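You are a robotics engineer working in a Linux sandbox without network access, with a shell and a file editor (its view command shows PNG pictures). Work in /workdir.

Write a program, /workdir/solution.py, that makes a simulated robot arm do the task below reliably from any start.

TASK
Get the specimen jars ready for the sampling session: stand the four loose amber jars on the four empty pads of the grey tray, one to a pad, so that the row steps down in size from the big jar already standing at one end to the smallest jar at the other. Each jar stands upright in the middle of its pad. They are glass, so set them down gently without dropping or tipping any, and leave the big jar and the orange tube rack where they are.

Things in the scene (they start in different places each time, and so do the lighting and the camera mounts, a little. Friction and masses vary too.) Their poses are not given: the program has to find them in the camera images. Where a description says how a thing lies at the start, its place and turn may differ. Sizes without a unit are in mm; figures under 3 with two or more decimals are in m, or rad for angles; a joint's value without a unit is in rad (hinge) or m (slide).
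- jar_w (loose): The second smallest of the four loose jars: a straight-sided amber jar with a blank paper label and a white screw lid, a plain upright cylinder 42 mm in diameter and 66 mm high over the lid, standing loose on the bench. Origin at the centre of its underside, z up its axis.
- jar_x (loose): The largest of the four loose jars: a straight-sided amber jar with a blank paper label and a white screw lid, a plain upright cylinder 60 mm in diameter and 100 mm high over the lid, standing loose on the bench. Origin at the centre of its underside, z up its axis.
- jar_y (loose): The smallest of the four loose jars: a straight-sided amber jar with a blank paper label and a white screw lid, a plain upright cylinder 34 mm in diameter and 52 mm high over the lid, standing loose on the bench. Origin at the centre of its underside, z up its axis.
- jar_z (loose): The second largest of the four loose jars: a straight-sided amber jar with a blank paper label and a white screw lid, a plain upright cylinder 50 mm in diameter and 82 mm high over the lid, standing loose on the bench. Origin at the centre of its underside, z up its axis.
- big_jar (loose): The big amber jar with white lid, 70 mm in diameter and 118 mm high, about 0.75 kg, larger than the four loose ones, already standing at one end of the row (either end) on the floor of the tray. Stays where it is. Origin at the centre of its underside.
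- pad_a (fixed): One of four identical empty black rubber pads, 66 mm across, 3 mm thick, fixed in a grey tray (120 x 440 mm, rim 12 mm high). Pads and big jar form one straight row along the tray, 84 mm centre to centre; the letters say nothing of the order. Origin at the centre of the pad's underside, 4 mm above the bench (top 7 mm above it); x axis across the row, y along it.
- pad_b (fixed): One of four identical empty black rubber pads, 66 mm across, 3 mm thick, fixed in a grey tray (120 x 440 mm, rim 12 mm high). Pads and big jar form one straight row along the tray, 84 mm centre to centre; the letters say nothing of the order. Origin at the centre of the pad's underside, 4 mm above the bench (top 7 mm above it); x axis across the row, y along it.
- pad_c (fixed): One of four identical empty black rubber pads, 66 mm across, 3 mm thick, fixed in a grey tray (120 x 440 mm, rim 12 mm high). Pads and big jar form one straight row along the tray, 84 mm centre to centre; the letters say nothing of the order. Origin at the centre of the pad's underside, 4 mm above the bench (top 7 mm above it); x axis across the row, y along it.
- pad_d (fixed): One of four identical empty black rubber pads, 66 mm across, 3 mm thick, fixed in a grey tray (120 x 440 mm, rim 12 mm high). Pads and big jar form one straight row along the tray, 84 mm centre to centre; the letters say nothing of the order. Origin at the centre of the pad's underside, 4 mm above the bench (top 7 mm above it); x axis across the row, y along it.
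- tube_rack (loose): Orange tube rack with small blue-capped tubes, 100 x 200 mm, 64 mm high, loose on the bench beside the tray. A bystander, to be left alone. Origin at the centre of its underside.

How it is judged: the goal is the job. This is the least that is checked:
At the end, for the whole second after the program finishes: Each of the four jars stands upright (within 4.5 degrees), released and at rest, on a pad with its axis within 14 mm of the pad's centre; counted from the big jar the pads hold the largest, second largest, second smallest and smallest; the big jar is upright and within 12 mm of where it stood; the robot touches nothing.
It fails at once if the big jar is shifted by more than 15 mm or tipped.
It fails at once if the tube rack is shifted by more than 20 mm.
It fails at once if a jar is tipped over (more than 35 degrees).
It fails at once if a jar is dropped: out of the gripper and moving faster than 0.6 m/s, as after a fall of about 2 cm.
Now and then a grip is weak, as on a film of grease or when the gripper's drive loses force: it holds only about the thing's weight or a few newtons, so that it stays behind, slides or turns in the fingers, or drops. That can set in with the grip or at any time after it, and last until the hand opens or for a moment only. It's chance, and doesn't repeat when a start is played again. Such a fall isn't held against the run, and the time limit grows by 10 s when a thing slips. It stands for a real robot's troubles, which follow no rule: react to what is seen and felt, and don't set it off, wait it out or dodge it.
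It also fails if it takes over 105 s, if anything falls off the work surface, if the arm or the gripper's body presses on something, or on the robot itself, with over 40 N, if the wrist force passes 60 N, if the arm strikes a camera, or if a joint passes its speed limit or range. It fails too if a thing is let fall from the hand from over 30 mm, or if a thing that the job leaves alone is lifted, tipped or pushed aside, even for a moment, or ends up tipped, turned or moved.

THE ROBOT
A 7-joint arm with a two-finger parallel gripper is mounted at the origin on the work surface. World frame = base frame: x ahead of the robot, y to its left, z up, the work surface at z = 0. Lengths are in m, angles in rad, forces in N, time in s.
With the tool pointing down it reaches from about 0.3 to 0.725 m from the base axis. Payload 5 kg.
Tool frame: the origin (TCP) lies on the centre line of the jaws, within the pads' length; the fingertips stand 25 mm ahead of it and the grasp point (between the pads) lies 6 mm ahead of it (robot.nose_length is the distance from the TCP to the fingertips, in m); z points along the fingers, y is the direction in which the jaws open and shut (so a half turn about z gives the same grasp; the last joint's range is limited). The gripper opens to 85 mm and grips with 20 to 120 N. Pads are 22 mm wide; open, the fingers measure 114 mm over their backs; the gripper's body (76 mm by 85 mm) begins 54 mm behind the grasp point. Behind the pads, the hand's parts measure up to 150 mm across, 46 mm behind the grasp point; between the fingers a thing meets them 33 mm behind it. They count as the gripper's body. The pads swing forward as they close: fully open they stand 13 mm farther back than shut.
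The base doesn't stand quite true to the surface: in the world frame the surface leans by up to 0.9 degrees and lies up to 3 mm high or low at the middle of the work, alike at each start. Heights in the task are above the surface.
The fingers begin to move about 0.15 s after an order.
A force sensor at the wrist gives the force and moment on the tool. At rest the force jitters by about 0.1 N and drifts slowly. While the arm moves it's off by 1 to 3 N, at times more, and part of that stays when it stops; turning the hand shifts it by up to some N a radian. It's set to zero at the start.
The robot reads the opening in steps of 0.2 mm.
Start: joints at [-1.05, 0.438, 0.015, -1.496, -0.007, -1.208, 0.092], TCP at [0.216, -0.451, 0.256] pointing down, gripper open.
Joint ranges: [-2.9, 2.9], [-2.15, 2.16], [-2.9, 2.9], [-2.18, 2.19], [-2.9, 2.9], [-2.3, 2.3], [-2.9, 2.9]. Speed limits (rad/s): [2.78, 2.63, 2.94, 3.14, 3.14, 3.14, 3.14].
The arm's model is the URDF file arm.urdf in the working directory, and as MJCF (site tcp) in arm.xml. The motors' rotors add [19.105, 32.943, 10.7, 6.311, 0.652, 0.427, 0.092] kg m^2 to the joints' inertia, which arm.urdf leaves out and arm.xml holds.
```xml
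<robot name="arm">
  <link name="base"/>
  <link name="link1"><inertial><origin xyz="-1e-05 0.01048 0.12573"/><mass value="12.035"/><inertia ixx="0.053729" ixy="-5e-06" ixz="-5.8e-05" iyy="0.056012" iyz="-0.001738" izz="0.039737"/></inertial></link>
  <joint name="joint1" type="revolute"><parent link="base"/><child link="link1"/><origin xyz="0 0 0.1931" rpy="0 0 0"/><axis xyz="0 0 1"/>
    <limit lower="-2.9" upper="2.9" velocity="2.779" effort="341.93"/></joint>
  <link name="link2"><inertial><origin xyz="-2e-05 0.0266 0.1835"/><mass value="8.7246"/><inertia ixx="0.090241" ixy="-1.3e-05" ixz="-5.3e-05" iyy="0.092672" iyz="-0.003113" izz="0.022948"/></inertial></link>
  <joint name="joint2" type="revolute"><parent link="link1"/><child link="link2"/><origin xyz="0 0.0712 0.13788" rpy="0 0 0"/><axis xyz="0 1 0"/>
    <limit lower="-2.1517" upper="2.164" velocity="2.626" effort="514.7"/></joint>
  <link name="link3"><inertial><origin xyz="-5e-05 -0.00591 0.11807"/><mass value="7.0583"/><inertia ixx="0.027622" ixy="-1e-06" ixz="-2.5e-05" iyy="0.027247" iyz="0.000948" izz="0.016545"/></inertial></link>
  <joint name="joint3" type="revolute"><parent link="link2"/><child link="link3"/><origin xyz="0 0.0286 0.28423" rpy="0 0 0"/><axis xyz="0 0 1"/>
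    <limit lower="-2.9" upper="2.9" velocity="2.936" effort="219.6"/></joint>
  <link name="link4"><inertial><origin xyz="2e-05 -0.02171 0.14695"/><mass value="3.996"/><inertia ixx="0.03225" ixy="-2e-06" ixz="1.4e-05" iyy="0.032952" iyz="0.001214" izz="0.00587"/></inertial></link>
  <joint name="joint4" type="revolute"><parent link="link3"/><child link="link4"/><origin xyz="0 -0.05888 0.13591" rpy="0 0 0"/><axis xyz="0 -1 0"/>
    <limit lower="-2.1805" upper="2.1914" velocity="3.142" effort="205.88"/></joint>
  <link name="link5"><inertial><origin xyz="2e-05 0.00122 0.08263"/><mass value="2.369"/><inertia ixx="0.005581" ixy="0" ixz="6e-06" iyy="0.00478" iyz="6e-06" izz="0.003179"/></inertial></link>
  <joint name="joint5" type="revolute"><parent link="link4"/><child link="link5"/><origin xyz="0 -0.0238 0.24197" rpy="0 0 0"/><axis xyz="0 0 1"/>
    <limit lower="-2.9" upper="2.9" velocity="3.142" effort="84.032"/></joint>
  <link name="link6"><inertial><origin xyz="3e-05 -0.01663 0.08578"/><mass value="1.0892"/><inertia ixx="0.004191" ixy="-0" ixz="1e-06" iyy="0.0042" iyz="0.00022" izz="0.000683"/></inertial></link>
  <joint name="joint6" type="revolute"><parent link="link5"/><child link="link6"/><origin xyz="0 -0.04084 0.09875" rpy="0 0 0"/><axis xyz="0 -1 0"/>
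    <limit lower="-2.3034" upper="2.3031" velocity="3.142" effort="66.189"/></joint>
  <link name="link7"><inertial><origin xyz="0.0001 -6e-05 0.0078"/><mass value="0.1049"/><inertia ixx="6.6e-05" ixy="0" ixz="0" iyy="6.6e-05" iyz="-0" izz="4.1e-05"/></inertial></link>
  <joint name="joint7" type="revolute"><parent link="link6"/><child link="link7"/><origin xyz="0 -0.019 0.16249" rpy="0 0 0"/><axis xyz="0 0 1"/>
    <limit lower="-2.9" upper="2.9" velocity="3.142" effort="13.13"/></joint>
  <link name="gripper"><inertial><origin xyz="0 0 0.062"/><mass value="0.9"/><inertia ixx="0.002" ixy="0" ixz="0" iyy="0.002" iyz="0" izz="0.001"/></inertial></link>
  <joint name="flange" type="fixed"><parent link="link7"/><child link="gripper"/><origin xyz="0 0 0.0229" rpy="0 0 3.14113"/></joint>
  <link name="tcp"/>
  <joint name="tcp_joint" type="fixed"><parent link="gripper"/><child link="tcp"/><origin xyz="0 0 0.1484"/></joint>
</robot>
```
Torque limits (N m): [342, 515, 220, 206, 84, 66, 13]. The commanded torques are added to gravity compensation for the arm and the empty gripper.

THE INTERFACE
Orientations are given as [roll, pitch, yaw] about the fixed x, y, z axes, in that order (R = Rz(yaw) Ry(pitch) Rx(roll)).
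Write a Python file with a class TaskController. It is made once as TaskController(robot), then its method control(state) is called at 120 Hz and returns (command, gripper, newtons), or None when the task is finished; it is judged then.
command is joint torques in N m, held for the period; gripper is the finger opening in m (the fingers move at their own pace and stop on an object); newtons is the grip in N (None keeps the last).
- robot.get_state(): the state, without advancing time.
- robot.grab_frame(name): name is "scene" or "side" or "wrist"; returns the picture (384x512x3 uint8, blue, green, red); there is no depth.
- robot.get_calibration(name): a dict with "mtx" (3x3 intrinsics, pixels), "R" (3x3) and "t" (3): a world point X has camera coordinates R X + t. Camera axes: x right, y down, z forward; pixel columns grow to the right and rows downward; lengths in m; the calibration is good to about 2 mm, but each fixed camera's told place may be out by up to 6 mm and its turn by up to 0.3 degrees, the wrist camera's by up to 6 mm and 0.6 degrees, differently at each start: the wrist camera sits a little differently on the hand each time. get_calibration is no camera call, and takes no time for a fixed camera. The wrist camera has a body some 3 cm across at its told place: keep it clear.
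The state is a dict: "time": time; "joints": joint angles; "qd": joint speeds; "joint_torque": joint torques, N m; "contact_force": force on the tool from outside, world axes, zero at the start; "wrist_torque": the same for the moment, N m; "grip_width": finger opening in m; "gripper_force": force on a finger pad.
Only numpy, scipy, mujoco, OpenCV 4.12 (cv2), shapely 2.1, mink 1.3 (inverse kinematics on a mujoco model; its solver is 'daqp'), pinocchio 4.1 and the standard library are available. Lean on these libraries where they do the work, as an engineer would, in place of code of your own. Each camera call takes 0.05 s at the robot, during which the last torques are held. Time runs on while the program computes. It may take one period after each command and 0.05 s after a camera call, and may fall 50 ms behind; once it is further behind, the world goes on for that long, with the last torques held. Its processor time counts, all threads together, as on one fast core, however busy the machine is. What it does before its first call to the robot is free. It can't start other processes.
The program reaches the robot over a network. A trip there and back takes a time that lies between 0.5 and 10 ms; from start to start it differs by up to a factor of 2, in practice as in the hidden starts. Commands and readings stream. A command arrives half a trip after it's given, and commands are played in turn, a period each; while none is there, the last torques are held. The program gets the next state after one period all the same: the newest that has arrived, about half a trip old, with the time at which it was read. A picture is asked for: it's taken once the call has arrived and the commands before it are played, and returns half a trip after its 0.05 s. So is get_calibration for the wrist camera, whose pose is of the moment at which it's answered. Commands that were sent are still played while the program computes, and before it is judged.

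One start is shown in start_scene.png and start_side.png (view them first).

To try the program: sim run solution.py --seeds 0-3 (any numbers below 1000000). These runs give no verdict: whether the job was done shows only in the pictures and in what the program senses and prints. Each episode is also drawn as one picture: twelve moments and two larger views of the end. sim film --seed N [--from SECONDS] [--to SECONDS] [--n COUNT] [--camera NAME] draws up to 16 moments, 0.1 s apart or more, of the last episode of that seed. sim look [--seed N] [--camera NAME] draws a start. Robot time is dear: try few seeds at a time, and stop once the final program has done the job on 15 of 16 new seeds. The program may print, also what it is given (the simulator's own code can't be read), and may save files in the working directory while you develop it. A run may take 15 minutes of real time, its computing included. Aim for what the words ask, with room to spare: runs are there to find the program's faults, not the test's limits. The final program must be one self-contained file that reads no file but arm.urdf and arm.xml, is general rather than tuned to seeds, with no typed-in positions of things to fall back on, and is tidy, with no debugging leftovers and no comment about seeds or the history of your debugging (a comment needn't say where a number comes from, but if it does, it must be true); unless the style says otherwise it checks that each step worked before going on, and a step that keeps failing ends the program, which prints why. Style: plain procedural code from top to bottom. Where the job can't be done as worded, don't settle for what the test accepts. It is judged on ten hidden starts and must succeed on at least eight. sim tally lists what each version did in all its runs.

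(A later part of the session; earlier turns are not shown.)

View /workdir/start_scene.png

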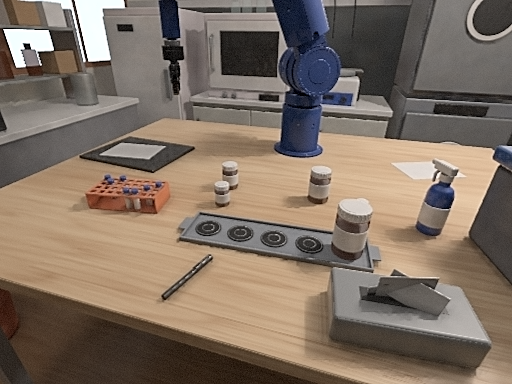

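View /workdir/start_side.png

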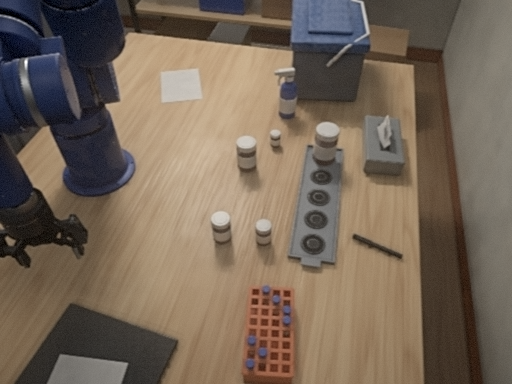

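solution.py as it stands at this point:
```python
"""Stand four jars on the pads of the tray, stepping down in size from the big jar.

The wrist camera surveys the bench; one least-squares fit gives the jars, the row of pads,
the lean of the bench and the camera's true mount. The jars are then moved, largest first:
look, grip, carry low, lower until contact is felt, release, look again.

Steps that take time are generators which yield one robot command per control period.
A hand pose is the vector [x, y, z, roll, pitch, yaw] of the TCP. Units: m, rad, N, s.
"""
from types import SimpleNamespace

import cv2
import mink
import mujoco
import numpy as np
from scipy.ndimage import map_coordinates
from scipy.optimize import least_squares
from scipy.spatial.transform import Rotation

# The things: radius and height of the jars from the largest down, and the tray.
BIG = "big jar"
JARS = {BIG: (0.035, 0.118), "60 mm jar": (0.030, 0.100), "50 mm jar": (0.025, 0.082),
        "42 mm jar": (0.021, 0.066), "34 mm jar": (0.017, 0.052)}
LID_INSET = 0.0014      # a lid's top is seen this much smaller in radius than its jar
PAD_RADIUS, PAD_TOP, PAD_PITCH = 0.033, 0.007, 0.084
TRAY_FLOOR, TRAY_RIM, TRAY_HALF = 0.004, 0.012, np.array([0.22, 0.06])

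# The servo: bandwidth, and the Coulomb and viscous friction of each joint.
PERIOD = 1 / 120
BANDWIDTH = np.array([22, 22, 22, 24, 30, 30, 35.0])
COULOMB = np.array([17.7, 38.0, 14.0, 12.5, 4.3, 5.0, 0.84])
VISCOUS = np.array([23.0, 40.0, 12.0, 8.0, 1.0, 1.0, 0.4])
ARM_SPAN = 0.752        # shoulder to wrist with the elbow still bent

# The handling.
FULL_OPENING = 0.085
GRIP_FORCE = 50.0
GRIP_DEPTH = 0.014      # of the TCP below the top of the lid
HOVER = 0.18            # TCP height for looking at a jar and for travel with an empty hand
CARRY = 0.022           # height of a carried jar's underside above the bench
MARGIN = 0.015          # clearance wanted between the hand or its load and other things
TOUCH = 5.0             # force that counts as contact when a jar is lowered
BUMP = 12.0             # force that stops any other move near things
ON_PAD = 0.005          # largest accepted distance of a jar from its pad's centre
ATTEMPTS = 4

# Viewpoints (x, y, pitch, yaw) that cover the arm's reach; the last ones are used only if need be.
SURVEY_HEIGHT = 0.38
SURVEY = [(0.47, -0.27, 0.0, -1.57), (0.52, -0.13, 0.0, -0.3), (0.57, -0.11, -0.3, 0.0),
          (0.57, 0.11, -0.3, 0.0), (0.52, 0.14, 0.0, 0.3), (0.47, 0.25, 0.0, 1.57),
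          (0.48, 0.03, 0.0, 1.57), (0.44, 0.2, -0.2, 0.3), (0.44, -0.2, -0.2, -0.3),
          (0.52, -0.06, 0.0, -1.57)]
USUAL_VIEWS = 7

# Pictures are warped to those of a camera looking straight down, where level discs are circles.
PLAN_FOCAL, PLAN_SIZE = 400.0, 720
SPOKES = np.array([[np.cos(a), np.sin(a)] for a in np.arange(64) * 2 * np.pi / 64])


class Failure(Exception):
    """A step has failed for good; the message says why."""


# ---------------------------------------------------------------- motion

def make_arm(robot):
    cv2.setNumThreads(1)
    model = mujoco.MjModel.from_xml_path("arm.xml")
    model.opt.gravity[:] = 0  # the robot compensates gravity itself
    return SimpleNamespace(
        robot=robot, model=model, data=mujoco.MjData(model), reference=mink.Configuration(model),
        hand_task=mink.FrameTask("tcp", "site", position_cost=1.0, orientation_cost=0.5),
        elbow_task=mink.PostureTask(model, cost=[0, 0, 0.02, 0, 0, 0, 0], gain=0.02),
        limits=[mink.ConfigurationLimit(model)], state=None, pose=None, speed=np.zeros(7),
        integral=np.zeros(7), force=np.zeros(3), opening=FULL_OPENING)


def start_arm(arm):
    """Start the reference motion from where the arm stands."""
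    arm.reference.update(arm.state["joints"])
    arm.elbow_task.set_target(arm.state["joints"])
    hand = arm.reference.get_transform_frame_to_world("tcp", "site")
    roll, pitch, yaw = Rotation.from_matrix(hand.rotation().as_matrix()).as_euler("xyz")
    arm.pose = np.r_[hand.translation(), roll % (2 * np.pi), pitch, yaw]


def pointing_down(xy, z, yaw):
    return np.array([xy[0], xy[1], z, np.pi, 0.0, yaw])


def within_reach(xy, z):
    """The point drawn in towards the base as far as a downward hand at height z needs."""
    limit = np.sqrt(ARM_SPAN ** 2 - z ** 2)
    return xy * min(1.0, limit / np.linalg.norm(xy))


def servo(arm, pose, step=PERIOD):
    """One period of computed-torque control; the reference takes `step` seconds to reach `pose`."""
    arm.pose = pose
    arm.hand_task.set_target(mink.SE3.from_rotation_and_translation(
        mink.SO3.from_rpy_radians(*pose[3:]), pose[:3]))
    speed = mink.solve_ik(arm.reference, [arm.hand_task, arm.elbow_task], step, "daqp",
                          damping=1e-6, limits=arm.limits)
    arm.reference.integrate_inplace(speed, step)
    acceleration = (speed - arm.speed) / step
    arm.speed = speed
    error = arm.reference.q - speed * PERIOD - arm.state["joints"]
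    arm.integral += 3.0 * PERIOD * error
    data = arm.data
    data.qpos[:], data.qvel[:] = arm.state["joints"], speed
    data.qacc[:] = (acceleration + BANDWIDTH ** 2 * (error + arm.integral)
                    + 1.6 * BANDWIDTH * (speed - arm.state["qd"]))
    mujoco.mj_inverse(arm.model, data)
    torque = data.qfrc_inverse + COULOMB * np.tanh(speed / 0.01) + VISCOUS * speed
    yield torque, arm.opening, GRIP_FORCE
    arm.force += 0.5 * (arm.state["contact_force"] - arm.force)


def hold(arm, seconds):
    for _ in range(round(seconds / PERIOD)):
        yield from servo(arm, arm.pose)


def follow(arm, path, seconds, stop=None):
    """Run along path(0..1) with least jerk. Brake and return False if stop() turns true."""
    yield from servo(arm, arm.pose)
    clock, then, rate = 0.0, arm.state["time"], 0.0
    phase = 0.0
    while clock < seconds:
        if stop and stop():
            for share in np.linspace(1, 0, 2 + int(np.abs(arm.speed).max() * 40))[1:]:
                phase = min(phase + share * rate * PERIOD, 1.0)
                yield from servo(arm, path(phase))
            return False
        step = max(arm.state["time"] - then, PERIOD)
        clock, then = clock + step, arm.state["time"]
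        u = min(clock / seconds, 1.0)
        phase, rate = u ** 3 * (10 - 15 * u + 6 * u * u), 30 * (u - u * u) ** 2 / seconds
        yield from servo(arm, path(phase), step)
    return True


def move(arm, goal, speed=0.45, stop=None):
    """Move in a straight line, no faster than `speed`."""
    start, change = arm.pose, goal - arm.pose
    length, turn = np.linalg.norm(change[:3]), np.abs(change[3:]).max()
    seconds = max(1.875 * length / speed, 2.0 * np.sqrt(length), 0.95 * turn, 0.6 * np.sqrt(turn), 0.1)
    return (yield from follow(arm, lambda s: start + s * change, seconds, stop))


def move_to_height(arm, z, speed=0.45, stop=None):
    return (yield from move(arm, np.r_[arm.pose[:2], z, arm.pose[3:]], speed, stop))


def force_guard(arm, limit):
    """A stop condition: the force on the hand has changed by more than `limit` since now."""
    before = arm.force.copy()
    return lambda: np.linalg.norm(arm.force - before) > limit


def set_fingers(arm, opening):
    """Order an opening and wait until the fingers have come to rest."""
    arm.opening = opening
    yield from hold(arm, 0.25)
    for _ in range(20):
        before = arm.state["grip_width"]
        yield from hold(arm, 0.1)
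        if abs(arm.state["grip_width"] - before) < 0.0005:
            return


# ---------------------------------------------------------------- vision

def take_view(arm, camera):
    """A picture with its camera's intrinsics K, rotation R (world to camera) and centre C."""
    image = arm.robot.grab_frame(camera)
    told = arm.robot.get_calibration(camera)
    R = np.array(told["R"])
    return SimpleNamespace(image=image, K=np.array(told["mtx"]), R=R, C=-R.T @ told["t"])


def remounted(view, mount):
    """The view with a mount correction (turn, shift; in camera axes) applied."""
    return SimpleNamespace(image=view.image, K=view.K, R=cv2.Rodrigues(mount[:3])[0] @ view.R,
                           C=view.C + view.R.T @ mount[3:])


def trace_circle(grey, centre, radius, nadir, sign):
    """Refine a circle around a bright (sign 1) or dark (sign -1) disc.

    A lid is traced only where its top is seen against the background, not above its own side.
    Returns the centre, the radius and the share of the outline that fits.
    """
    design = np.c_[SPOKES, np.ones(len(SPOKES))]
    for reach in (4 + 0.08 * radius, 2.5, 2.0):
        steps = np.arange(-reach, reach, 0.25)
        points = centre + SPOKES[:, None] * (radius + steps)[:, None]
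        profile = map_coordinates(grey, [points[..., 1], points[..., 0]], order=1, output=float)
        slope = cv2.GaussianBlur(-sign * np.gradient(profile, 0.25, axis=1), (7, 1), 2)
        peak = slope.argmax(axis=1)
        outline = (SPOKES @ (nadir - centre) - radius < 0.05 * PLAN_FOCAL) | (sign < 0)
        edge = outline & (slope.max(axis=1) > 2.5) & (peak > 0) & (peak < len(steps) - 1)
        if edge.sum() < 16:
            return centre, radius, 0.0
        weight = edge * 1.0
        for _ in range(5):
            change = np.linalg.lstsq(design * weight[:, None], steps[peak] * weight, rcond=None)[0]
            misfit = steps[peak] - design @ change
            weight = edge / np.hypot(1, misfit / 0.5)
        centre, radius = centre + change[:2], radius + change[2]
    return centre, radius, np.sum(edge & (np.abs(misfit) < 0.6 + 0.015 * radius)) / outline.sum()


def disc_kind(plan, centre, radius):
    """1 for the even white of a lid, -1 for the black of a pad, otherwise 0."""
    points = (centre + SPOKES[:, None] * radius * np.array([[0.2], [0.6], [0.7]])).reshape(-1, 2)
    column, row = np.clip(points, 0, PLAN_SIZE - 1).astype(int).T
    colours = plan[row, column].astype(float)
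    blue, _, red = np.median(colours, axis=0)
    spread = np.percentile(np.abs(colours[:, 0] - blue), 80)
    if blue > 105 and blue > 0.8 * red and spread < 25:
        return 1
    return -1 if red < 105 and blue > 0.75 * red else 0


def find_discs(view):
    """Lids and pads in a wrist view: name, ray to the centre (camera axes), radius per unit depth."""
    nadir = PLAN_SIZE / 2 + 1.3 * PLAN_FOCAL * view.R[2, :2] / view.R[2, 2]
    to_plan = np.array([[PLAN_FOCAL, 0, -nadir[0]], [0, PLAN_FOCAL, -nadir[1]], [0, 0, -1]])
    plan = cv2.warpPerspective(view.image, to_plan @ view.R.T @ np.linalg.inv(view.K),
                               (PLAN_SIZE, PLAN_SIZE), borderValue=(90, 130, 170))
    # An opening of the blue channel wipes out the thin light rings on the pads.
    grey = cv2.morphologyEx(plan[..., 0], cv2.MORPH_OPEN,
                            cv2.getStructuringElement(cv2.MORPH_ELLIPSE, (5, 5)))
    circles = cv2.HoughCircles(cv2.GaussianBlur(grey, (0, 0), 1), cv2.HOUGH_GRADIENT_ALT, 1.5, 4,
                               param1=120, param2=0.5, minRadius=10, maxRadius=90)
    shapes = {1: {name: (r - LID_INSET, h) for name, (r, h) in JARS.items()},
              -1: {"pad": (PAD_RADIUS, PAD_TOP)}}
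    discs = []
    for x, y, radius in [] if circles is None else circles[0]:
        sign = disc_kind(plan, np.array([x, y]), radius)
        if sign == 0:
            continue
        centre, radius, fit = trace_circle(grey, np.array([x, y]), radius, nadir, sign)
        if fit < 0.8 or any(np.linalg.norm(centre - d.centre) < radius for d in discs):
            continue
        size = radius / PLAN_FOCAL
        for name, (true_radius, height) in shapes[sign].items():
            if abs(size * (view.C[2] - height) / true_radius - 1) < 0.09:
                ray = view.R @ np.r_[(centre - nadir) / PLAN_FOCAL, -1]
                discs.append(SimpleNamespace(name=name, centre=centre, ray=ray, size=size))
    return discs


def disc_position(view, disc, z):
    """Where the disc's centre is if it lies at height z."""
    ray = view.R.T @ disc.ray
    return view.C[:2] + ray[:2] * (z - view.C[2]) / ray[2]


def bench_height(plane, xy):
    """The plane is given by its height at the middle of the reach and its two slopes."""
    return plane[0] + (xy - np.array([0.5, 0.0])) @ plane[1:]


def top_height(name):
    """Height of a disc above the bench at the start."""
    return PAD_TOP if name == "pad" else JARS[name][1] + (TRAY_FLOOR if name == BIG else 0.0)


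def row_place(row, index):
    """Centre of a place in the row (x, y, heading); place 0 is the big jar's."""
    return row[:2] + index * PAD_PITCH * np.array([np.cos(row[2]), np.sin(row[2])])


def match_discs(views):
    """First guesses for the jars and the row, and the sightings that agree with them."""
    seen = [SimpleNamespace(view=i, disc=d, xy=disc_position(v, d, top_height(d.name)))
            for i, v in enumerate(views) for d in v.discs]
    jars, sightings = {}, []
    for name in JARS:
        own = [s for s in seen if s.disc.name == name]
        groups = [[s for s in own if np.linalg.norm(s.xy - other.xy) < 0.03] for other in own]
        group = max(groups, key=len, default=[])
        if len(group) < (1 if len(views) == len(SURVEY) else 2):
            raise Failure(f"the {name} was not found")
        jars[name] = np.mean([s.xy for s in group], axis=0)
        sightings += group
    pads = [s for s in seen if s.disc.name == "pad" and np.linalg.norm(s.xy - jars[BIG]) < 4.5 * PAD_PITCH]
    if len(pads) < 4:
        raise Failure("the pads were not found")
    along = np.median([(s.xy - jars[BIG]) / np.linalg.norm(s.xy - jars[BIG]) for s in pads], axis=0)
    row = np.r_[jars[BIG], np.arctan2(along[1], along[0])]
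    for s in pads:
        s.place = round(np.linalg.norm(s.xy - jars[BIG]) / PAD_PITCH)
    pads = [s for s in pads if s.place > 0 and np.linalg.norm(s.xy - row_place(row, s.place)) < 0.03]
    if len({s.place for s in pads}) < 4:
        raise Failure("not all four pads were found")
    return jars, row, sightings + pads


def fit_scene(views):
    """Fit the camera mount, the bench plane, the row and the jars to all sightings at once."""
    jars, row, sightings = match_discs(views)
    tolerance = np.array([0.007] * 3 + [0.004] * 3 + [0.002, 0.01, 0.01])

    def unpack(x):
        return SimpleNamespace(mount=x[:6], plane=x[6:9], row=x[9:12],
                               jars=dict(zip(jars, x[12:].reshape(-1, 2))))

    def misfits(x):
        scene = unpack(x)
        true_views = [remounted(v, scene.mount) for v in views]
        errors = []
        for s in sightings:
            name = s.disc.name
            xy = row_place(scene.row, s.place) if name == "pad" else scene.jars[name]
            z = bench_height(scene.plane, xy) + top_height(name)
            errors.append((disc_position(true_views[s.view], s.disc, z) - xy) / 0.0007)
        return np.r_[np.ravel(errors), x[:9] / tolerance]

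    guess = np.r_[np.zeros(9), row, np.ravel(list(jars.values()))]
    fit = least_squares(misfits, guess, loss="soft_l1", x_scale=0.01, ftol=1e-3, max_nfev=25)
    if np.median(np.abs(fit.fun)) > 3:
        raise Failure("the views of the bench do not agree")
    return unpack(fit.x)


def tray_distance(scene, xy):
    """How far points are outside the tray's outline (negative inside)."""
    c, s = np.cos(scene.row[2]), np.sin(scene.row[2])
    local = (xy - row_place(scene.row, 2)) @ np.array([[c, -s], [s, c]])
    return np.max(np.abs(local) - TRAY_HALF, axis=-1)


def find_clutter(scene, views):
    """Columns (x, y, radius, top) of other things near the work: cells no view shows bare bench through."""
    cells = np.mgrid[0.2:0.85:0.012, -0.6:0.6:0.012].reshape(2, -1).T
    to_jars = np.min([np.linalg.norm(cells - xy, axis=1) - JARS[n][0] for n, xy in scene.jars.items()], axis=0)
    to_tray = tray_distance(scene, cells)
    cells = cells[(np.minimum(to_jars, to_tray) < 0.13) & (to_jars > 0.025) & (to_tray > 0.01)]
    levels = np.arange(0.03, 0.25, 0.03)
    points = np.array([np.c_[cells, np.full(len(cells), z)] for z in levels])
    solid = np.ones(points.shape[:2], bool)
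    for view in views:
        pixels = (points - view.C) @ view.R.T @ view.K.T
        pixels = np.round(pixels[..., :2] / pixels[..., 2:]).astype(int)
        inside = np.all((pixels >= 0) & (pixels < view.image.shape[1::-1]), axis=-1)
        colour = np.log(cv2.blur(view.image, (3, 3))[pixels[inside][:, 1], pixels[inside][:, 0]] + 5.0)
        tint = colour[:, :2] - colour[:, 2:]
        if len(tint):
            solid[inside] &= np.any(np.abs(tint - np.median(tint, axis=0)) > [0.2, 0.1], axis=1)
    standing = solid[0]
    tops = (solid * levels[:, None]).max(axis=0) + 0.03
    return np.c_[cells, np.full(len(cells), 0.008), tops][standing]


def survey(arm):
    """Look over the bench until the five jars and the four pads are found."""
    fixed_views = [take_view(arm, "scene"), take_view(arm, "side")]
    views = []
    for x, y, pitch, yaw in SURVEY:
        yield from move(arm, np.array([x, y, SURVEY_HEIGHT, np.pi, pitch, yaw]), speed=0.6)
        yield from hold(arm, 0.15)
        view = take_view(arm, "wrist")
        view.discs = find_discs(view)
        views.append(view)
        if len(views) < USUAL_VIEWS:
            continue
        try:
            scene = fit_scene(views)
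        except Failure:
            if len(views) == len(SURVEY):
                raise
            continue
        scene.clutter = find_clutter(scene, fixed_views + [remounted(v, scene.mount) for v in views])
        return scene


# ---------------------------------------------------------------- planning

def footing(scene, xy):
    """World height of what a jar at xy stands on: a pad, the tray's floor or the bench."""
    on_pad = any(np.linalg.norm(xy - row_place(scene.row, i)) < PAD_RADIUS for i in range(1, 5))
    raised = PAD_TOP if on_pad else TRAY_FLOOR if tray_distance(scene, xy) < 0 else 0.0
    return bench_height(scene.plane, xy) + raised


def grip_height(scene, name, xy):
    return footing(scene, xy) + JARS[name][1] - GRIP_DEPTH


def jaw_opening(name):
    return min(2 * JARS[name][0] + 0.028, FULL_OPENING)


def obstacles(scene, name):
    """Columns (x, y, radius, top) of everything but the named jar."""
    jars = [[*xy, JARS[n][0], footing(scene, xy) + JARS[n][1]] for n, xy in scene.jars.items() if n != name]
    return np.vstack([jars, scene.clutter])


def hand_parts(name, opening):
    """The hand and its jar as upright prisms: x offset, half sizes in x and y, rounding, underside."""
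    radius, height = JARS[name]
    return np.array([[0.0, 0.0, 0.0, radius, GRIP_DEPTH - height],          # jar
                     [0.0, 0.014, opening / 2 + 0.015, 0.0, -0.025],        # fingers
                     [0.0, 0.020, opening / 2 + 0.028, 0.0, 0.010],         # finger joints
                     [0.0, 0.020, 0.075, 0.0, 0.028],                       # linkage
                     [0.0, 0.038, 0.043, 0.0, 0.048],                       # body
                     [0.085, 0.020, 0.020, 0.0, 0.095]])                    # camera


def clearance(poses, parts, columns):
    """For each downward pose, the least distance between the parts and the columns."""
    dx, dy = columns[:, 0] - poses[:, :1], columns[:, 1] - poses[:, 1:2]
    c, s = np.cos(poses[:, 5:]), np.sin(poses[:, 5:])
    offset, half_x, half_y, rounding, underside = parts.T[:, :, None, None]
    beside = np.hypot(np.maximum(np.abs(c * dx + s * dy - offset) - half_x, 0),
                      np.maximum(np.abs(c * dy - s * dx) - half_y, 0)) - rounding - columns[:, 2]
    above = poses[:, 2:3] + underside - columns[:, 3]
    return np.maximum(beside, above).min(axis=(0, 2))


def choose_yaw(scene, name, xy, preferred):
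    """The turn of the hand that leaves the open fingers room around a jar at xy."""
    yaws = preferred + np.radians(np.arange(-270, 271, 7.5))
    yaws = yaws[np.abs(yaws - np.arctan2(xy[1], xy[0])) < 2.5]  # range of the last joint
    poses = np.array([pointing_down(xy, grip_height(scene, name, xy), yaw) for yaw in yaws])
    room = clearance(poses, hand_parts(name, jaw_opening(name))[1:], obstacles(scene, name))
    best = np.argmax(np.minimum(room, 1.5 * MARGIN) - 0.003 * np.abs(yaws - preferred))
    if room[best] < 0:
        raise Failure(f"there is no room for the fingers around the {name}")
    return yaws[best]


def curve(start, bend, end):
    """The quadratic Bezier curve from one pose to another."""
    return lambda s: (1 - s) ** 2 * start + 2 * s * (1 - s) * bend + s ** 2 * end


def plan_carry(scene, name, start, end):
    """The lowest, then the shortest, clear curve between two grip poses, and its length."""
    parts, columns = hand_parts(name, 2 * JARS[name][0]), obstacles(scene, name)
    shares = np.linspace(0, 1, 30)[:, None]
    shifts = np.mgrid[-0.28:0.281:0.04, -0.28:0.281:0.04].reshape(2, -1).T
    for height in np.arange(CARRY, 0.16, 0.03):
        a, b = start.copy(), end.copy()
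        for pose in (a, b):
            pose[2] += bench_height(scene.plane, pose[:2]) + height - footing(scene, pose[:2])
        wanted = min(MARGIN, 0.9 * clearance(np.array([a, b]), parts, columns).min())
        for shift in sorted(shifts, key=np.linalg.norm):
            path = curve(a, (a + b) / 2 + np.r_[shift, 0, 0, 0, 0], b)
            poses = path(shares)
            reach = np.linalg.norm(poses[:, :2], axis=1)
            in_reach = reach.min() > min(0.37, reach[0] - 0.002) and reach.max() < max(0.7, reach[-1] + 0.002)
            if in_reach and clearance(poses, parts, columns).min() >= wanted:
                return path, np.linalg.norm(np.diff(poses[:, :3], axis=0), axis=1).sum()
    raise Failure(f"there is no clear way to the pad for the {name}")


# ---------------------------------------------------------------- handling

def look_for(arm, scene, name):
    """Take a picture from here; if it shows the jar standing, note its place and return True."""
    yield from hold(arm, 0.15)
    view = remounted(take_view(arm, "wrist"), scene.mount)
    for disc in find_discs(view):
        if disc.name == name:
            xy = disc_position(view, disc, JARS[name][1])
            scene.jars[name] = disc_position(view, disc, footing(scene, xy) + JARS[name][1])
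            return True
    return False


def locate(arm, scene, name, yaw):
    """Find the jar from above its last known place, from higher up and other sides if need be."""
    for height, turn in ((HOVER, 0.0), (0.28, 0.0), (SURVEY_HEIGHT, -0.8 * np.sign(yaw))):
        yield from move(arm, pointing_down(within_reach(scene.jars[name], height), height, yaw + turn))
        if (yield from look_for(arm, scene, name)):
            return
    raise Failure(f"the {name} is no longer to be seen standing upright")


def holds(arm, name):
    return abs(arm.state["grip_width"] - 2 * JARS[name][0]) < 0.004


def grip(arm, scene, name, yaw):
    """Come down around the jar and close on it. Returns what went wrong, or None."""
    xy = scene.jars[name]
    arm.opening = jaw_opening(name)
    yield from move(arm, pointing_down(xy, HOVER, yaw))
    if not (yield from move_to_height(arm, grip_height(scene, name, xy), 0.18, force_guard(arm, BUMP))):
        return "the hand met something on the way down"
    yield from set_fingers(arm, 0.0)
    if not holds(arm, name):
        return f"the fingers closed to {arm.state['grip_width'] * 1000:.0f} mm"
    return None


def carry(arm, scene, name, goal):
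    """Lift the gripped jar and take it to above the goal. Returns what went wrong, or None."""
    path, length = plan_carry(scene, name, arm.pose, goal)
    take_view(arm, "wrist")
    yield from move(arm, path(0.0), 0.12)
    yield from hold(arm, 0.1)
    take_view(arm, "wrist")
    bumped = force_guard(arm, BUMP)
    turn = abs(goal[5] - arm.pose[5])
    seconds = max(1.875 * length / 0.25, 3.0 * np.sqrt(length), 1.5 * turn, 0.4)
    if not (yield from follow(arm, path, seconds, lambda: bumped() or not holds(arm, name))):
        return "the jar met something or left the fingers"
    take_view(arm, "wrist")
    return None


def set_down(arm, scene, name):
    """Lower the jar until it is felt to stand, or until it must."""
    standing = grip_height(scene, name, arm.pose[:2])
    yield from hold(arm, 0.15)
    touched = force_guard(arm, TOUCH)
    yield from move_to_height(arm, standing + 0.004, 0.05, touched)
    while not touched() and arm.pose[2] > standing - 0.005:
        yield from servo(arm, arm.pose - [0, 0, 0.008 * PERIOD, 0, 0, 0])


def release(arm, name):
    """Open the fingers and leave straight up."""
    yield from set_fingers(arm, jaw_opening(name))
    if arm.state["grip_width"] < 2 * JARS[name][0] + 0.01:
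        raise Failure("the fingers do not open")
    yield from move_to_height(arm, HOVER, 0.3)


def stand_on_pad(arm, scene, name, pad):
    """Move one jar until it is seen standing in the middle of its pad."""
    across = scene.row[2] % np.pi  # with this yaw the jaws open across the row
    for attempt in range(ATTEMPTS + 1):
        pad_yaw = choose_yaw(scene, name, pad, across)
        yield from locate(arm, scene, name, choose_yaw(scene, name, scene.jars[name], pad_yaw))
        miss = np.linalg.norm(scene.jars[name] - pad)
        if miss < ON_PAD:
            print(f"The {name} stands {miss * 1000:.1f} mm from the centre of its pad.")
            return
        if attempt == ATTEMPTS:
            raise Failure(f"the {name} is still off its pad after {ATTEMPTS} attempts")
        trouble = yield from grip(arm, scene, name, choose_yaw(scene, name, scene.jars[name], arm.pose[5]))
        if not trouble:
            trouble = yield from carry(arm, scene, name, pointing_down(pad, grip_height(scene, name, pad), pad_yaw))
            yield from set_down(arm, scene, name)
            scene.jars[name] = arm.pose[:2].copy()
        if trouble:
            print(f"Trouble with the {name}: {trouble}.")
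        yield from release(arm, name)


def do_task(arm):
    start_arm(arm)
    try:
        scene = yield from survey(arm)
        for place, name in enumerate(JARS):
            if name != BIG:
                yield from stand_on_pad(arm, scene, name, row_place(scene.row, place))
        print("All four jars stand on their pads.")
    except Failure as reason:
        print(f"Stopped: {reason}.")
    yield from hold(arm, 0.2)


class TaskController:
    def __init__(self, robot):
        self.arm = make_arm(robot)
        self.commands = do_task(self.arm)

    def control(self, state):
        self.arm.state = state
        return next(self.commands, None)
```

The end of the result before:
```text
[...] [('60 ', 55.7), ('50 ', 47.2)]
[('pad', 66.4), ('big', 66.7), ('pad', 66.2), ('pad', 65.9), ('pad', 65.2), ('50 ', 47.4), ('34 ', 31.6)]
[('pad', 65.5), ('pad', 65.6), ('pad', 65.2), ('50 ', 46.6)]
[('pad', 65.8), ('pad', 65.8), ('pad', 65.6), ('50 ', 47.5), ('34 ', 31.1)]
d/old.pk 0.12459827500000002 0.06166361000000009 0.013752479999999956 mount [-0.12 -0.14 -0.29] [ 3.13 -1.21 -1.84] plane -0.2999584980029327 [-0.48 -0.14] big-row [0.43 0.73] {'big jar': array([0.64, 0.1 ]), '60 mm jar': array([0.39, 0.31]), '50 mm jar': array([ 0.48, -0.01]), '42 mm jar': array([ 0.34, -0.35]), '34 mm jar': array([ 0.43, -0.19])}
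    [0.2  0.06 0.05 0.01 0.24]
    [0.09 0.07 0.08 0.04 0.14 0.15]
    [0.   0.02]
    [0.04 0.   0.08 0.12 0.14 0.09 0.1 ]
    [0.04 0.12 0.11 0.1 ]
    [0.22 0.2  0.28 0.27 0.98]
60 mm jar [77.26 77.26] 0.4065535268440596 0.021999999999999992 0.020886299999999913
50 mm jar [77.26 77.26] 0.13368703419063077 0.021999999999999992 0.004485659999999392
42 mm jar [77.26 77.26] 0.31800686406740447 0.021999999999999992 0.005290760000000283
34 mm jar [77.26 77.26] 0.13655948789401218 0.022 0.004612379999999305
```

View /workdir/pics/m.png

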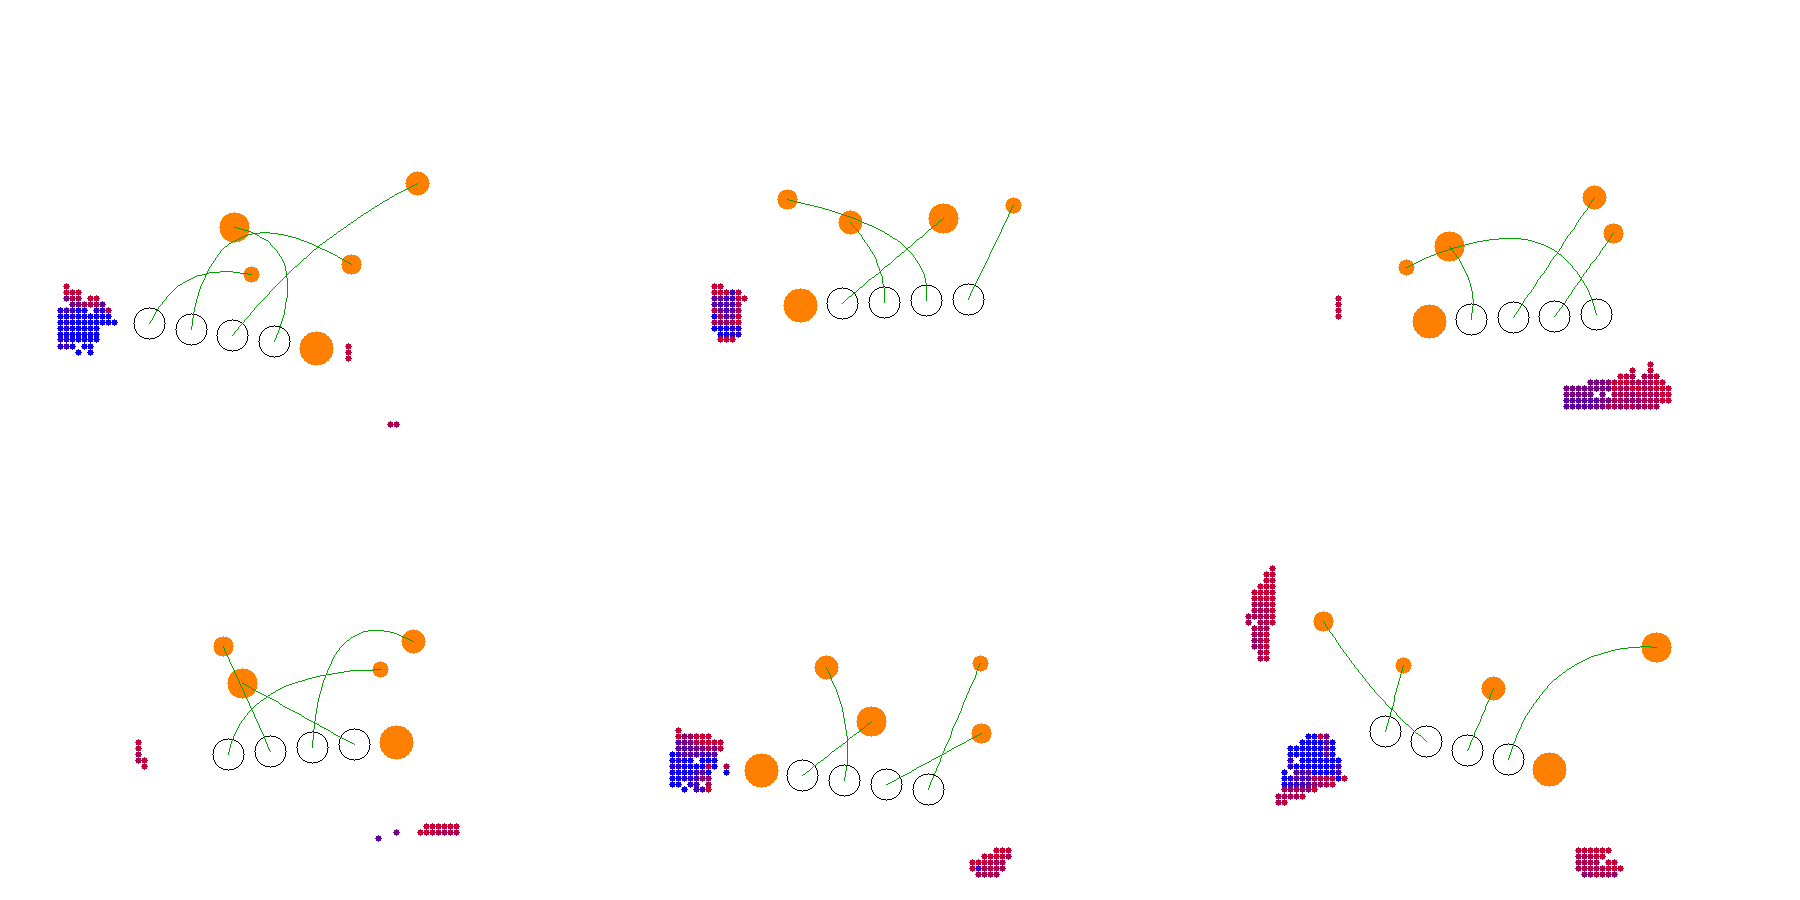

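```bash
cd /workdir; cat > ed.py <<'E'
class Ed:
    def __enter__(s): s.s=open('solution.py').read(); return s
    def __call__(s,a,b):
        assert s.s.count(a)==1,(s.s.count(a),a)
        s.s=s.s.replace(a,b)
    def span(s,a,b,new):
        i=s.s.index(a);j=s.s.index(b,i);s.s=s.s[:i]+new+s.s[j:]
    def __exit__(s,t,*a):
        if t is None: open('solution.py','w').write(s.s)
E
python3 - <<'E'
from ed import Ed
with Ed() as e:
    e("""    standing = solid[0]
    tops = (solid * levels[:, None]).max(axis=0) + 0.03
    return np.c_[cells, np.full(len(cells), 0.008), tops][standing]""","""    tops = 0.03 * (1 + np.logical_and.accumulate(solid).sum(axis=0))
    return np.c_[cells, np.full(len(cells), 0.008), tops][solid[0]]""")
    e.span("def choose_yaw","def curve",'''def choose_grip(scene, name, xy, preferred):
    """The pose for gripping a jar at xy that leaves the open fingers room, and that room."""
    yaws = preferred + np.radians(np.arange(-270, 271, 7.5))
    yaws = yaws[np.abs(yaws - np.arctan2(xy[1], xy[0])) < 2.5]  # range of the last joint
    z = grip_height(scene, name, xy)
    poses = np.array([pointing_down(xy, z, yaw) for yaw in yaws])
    room = clearance(poses, hand_parts(name, jaw_opening(name))[1:], obstacles(scene, name))
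    best = np.argmax(np.minimum(room, 1.5 * MARGIN) - 0.003 * np.abs(yaws - preferred))
    return poses[best], room[best]


''')
    e('''"""The lowest, then the shortest, clear curve between two grip poses, and its length."""''','''"""The lowest, then the straightest, clear curve between two grip poses, and its height."""''')
    e('''                return path, np.linalg.norm(np.diff(poses[:, :3], axis=0), axis=1).sum()
    raise Failure(f"there is no clear way to the pad for the {name}")
''','''                return path, height
    return None, np.inf


def pad_of(scene, name):
    return row_place(scene.row, list(JARS).index(name))


def plan_move(scene, name):
    """Where to grip a jar, how to carry it to its pad, and a cost: 0 if roomy and low, inf if barred."""
    across = scene.row[2] % np.pi  # with this yaw the jaws open across the row
    end, room_at_pad = choose_grip(scene, name, pad_of(scene, name), across)
    start, room = choose_grip(scene, name, scene.jars[name], end[5])
    path, height = plan_carry(scene, name, start, end)
    room = min(room, room_at_pad)
    cost = height - CARRY + 20 * max(MARGIN - room, 0) if room > 0 else np.inf
    return SimpleNamespace(grip=start, path=path, cost=cost)


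def choose_jar(scene, waiting):
    """The largest waiting jar that is easy to move, or else the least awkward one."""
    costs = {}
    for name in waiting:
        costs[name] = plan_move(scene, name).cost
        if costs[name] == 0:
            break
    return min(costs, key=costs.get)
''')
    e.span("def grip(","def set_down",'''def grip(arm, name, pose):
    """Come down around the jar and close on it. Returns what went wrong, or None."""
    arm.opening = jaw_opening(name)
    yield from move(arm, pointing_down(pose, HOVER, pose[5]))
    if not (yield from move(arm, pose, 0.18, force_guard(arm, BUMP))):
        return "the hand met something on the way down"
    yield from set_fingers(arm, 0.0)
    if not holds(arm, name):
        return f"the fingers closed to {arm.state['grip_width'] * 1000:.0f} mm"
    return None


def carry(arm, name, path):
    """Lift the gripped jar and take it along the path. Returns what went wrong, or None."""
    take_view(arm, "wrist")
    yield from move(arm, path(0.0), 0.12)
    yield from hold(arm, 0.1)
    take_view(arm, "wrist")
    bumped = force_guard(arm, BUMP)
    steps = np.diff(path(np.linspace(0, 1, 20)[:, None]), axis=0)
    length, turn = np.linalg.norm(steps[:, :3], axis=1).sum(), abs(steps[:, 5].sum())
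    seconds = max(1.875 * length / 0.25, 3.0 * np.sqrt(length), 1.5 * turn, 0.4)
    if not (yield from follow(arm, path, seconds, lambda: bumped() or not holds(arm, name))):
        return "the jar met something or left the fingers"
    take_view(arm, "wrist")
    return None


''')
    e.span("def stand_on_pad","class TaskController",'''def stand_on_pad(arm, scene, name):
    """Move one jar until it is seen standing in the middle of its pad."""
    yaw = plan_move(scene, name).grip[5]
    for attempt in range(ATTEMPTS + 1):
        yield from locate(arm, scene, name, yaw)
        miss = np.linalg.norm(scene.jars[name] - pad_of(scene, name))
        if miss < ON_PAD:
            print(f"The {name} stands {miss * 1000:.1f} mm from the centre of its pad.")
            return
        if attempt == ATTEMPTS:
            raise Failure(f"the {name} is still off its pad after {ATTEMPTS} attempts")
        plan = plan_move(scene, name)
        if plan.cost == np.inf:
            raise Failure(f"there is no room to move the {name}")
        trouble = yield from grip(arm, name, plan.grip)
        if not trouble:
            trouble = yield from carry(arm, name, plan.path)
            yield from set_down(arm, scene, name)
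            scene.jars[name] = arm.pose[:2].copy()
        if trouble:
            print(f"Trouble with the {name}: {trouble}.")
        yield from release(arm, name)
        yaw = arm.pose[5]


def do_task(arm):
    start_arm(arm)
    try:
        scene = yield from survey(arm)
        waiting = [name for name in JARS if name != BIG]
        while waiting:
            name = choose_jar(scene, waiting)
            yield from stand_on_pad(arm, scene, name)
            waiting.remove(name)
        print("All four jars stand on their pads.")
    except Failure as reason:
        print(f"Stopped: {reason}.")
    yield from hold(arm, 0.2)


''')
E
cat > hooks.py <<'E'

import pickle,time as _t
_L=[];_V=[];_E=[];_S=[]
_servo=servo
def servo(arm,pose,step=PERIOD):
    s=arm.state
    _L.append(np.r_[s['time'],pose,s['contact_force'],s['grip_width'],s['gripper_force'],s['joints'],arm.reference.q,s['wrist_torque']])
    yield from _servo(arm,pose,step)
_tv=take_view
def take_view(arm,cam):
    v=_tv(arm,cam);_V.append((arm.state['time'],cam,v,arm.pose));return v
def _wrap(n):
    f=globals()[n]
    def g(arm,*a,**k):
        t=arm.state['time'];r=yield from f(arm,*a,**k)
        if n=='survey':_S.append(pickle.dumps(r))
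        _E.append((n,t,arm.state['time'],[x for x in a if isinstance(x,str)],r if n!='survey' else None));return r
    globals()[n]=g
for _n in ('survey','locate','grip','carry','set_down','release'):_wrap(_n)
_do=do_task
def do_task(arm):
    try: yield from _do(arm)
    finally:
        f='r/%d.pkl'%(_t.time_ns()//10**5%10**9);print('log',f)
        pickle.dump((np.array(_L),_V,_E,_S),open(f,'wb'))
E
mkdir -p r; cat > go.sh <<'E'
cat solution.py hooks.py > dbg.py; sim run dbg.py --seeds $1
E
time sh go.sh 1-2
```

```text
seed 1: ran (51.45 s, 2.05 s of it while the program computed)
  peaks (forces smoothed over 0.04 s; joint_speed as a share of its limit): {'wrist_N': 50.75, 'joint_speed': 0.54}
  printed:
    The 60 mm jar stands 0.4 mm from the centre of its pad.
    The 50 mm jar stands 2.1 mm from the centre of its pad.
    Trouble with the 42 mm jar: the jar met something or left the fingers.
    The 42 mm jar stands 1.1 mm from the centre of its pad.
    The 34 mm jar stands 1.2 mm from the centre of its pad.
    All four jars stand on their pads.
    log r/138987829.pkl
seed 2: ran (51.2 s, 2.47 s of it while the program computed)
  peaks (forces smoothed over 0.04 s; joint_speed as a share of its limit): {'wrist_N': 45.62, 'joint_speed': 0.54}
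  printed:
    The 60 mm jar stands 1.2 mm from the centre of its pad.
    The 42 mm jar stands 1.8 mm from the centre of its pad.
    The 34 mm jar stands 0.9 mm from the centre of its pad.
    The 50 mm jar stands 1.0 mm from the centre of its pad.
    All four jars stand on their pads.
    log r/138942271.pkl
seed 1 drawn, picture: /workdir/pics/film_9_1.png
seed 2 drawn, picture: /workdir/pics/film_9_2.png
2 run

real	0m58.040s
user	0m0.043s
sys	0m0.003s
```

```bash
cd /workdir; cat > an.py <<'E'
import pickle,sys,numpy as np,cv2
np.set_printoptions(precision=1,suppress=True,linewidth=200)
L,V,E,S=pickle.load(open(sys.argv[1],'rb'))
if len(sys.argv)>2:
    k=(L[:,0]>=float(sys.argv[2]))&(L[:,0]<=float(sys.argv[3]))
    for r in L[k][::int(sys.argv[4])]: print('%.2f'%r[0],r[1:4]*1e3,'F',r[7:10],'w %.1f gf %.1f'%(r[10]*1e3,r[11]),'e',(r[19:26]-r[12:19])*1e3,'M',r[26:29]*1e3)
else:
  for n,a,b,x,r in E:
    k=(L[:,0]>=a)&(L[:,0]<=b);F=L[k,7:10];i=np.linalg.norm(F,axis=1).argmax()
    print(n,x,'%.2f-%.2f'%(a,b),r,'peak',F[i],'at %.2f'%L[k,0][i],'end',F[-1],'z %.1f w %.1f'%(L[k,3][-1]*1e3,L[k,10][-1]*1e3))
E
python3 an.py r/138987829.pkl; python3 an.py r/138942271.pkl
```

View /workdir/pics/film_9_1.png

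```text
survey [] 0.00-8.68 None peak [-1.6  4.5  1. ] at 7.83 end [-0.9  2.1  0.1] z 380.0 w 85.0
locate ['60 mm jar'] 8.68-10.66 None peak [-0.6  3.4  0.3] at 10.19 end [-0.5  2.2  0.3] z 180.0 w 85.0
grip ['60 mm jar'] 10.66-12.50 None peak [-7.8  0.4 54.8] at 12.31 end [-9.2 -1.4 49.8] z 85.1 w 58.4
carry ['60 mm jar'] 12.50-16.02 None peak [-9.4 -1.5 50. ] at 12.57 end [-0.8  2.1 -1.5] z 104.8 w 58.0
set_down ['60 mm jar'] 16.02-16.99 None peak [-1.4  4.6  7.9] at 16.99 end [-1.4  4.6  7.9] z 91.2 w 58.0
release ['60 mm jar'] 16.99-18.15 None peak [-2.   4.4 11.3] at 17.01 end [-0.6  1.9 -0.5] z 180.0 w 85.0
locate ['60 mm jar'] 18.15-18.41 None peak [-0.6  2.2  0.1] at 18.38 end [-0.5  1.7  0.1] z 180.0 w 85.0
locate ['50 mm jar'] 18.41-19.55 None peak [1.2 3.1 0.5] at 18.85 end [-0.3  2.2 -0.1] z 180.0 w 85.0
grip ['50 mm jar'] 19.55-21.61 None peak [-8.4 11.6 47.5] at 21.46 end [-8.2 11.6 43.5] z 66.9 w 48.5
carry ['50 mm jar'] 21.61-23.31 None peak [-8.2 11.6 43.5] at 21.61 end [-0.4  1.6 -1.4] z 87.3 w 48.3
set_down ['50 mm jar'] 23.31-24.38 None peak [-1.3  0.2  8. ] at 24.38 end [-1.3  0.2  8. ] z 72.9 w 48.3
release ['50 mm jar'] 24.38-25.61 None peak [-1.   0.2 12.4] at 24.39 end [-0.7  2.2 -0.3] z 180.0 w 78.1
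locate ['50 mm jar'] 25.61-25.87 None peak [-0.6  2.2 -0.6] at 25.62 end [-0.6  2.3 -0.2] z 180.0 w 78.1
locate ['42 mm jar'] 25.87-27.83 None peak [-0.5  3.6 -1.1] at 26.59 end [-0.4  2.2  0.1] z 180.0 w 78.1
grip ['42 mm jar'] 27.83-29.95 None peak [-1.2  8.7 39.2] at 29.79 end [-2.1  7.4 34.6] z 53.7 w 40.7
carry ['42 mm jar'] 29.95-30.98 the jar met something or left the fingers peak [-2.1  7.4 34.6] at 29.95 end [ 1.4  4.3 12.6] z 75.6 w 38.1
set_down ['42 mm jar'] 30.98-31.23 None peak [-3.3  9.5 41.2] at 31.23 end [-3.3  9.5 41.2] z 75.2 w 38.1
release ['42 mm jar'] 31.23-32.45 None peak [-3.3 10.  49. ] at 31.24 end [-0.7  2.2 -0.2] z 180.0 w 70.0
locate ['42 mm jar'] 32.45-33.63 None peak [-1.5  2.7 -0.5] at 33.01 end [-0.7  1.7 -0. ] z 280.0 w 70.0
grip ['42 mm jar'] 33.63-36.32 None peak [-2.6  6.7 39. ] at 36.16 end [-2.4  6.2 35.5] z 53.6 w 40.7
carry ['42 mm jar'] 36.32-39.22 None peak [-2.5  6.3 35.8] at 36.40 end [-0.9  2.1 -0.5] z 71.8 w 40.4
set_down ['42 mm jar'] 39.22-40.28 None peak [-1.1  2.1  9. ] at 40.28 end [-1.1  2.1  9. ] z 57.4 w 40.4
release ['42 mm jar'] 40.28-41.61 None peak [-1.6  2.6 13. ] at 40.30 end [-0.7  2.1 -0.2] z 180.0 w 70.0
locate ['42 mm jar'] 41.61-41.87 None peak [-0.7  2.3 -0.3] at 41.66 end [-0.5  2.   0.1] z 180.0 w 70.0
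locate ['34 mm jar'] 41.87-43.01 None peak [-1.5  3.   1. ] at 42.57 end [-0.7  1.8  0.1] z 180.0 w 70.0
grip ['34 mm jar'] 43.01-45.33 None peak [-2.4 10.  33.8] at 45.17 end [-1.4  7.5 28.4] z 38.0 w 32.6
carry ['34 mm jar'] 45.33-47.03 None peak [-1.4  7.5 28.4] at 45.33 end [-0.6  2.1 -0.3] z 58.3 w 32.6
set_down ['34 mm jar'] 47.03-48.10 None peak [-0.9  2.3  8.6] at 48.10 end [-0.9  2.3  8.6] z 43.9 w 32.6
release ['34 mm jar'] 48.10-49.51 None peak [-1.1  2.5 13.7] at 48.12 end [-0.7  1.7 -0.2] z 180.0 w 61.9
locate ['34 mm jar'] 49.51-49.77 None peak [-0.5  2.1  0.1] at 49.65 end [-0.7  1.7  0.1] z 180.0 w 61.9
survey [] 0.00-8.70 None peak [-1.6  1.8  1.1] at 4.50 end [-0.5  0.3  0. ] z 380.0 w 85.0
locate ['60 mm jar'] 8.70-11.22 None peak [0.9 2.2 1.5] at 9.43 end [-0.3  0.4 -0.1] z 280.0 w 85.0
grip ['60 mm jar'] 11.22-13.49 None peak [-5.3  5.7 54.3] at 13.39 end [-2.4 10.  45. ] z 86.2 w 58.4
carry ['60 mm jar'] 13.49-16.24 None peak [-2.8 10.2 44.9] at 13.57 end [-0.4  0.4 -1.8] z 104.7 w 58.0
set_down ['60 mm jar'] 16.24-17.27 None peak [-1.7 -1.   6.9] at 17.27 end [-1.7 -1.   6.9] z 90.6 w 58.0
release ['60 mm jar'] 17.27-18.43 None peak [-1.6  2.6  7.8] at 17.42 end [-1.1  0.6 -0.3] z 180.0 w 85.0
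locate ['60 mm jar'] 18.43-18.68 None peak [-1.1  0.6 -0.3] at 18.43 end [-0.5  0.5 -0.2] z 180.0 w 85.0
locate ['42 mm jar'] 18.68-20.10 None peak [-2.   1.6 -0.1] at 19.74 end [-0.4  0.5 -0.3] z 180.0 w 85.0
grip ['42 mm jar'] 20.10-22.33 None peak [-6.9  4.2 37.6] at 22.14 end [-3.4  6.7 27.7] z 50.3 w 40.7
carry ['42 mm jar'] 22.33-26.32 None peak [-3.3  6.8 27.7] at 22.42 end [-0.8  0.5 -0.6] z 71.7 w 40.4
set_down ['42 mm jar'] 26.32-27.40 None peak [-1.7 -0.6  7.5] at 27.40 end [-1.7 -0.6  7.5] z 57.1 w 40.4
release ['42 mm jar'] 27.40-28.73 None peak [-1.3 -0.8  8.4] at 27.41 end [-0.6  0.4  0. ] z 180.0 w 70.0
locate ['42 mm jar'] 28.73-28.98 None peak [-0.6  0.6 -0. ] at 28.94 end [-0.5  0.6  0.2] z 180.0 w 70.0
locate ['34 mm jar'] 28.98-30.23 None peak [-2.3  1.  -0.2] at 29.89 end [-0.5  0.6  0.2] z 180.0 w 70.0
grip ['34 mm jar'] 30.23-32.59 None peak [-3.9  3.9 28. ] at 32.40 end [-1.2  3.  22.3] z 36.7 w 32.6
carry ['34 mm jar'] 32.59-35.02 None peak [-1.2  3.  22.3] at 32.59 end [-0.7  0.4 -0.6] z 58.1 w 32.6
set_down ['34 mm jar'] 35.02-36.10 None peak [-0.8  1.2  7.8] at 36.10 end [-0.8  1.2  7.8] z 43.6 w 32.6
release ['34 mm jar'] 36.10-37.52 None peak [-0.9  1.8  8.6] at 36.11 end [-0.3  0.6 -0. ] z 180.0 w 61.9
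locate ['34 mm jar'] 37.52-37.77 None peak [-0.8  0.5 -0.4] at 37.73 end [-0.5  0.3 -0. ] z 180.0 w 61.9
locate ['50 mm jar'] 37.77-40.67 None peak [ 0.4  2.  -0. ] at 39.43 end [-0.4  0.4  0.2] z 180.0 w 61.9
grip ['50 mm jar'] 40.67-42.67 None peak [-7.4  3.3 46.3] at 42.51 end [-8.2  4.  42.6] z 68.0 w 48.5
carry ['50 mm jar'] 42.67-47.01 None peak [-8.2  4.  42.6] at 42.67 end [-0.4  0.5 -1.2] z 87.2 w 48.3
set_down ['50 mm jar'] 47.01-48.02 None peak [-0.7 -0.3  8.2] at 48.02 end [-0.7 -0.3  8.2] z 73.2 w 48.3
release ['50 mm jar'] 48.02-49.24 None peak [-0.4 -0.2  8.4] at 48.02 end [-0.9  0.3 -0.5] z 180.0 w 78.1
locate ['50 mm jar'] 49.24-49.50 None peak [-0.9  0.3 -0.5] at 49.24 end [-0.6  0.5  0.2] z 180.0 w 78.1
```

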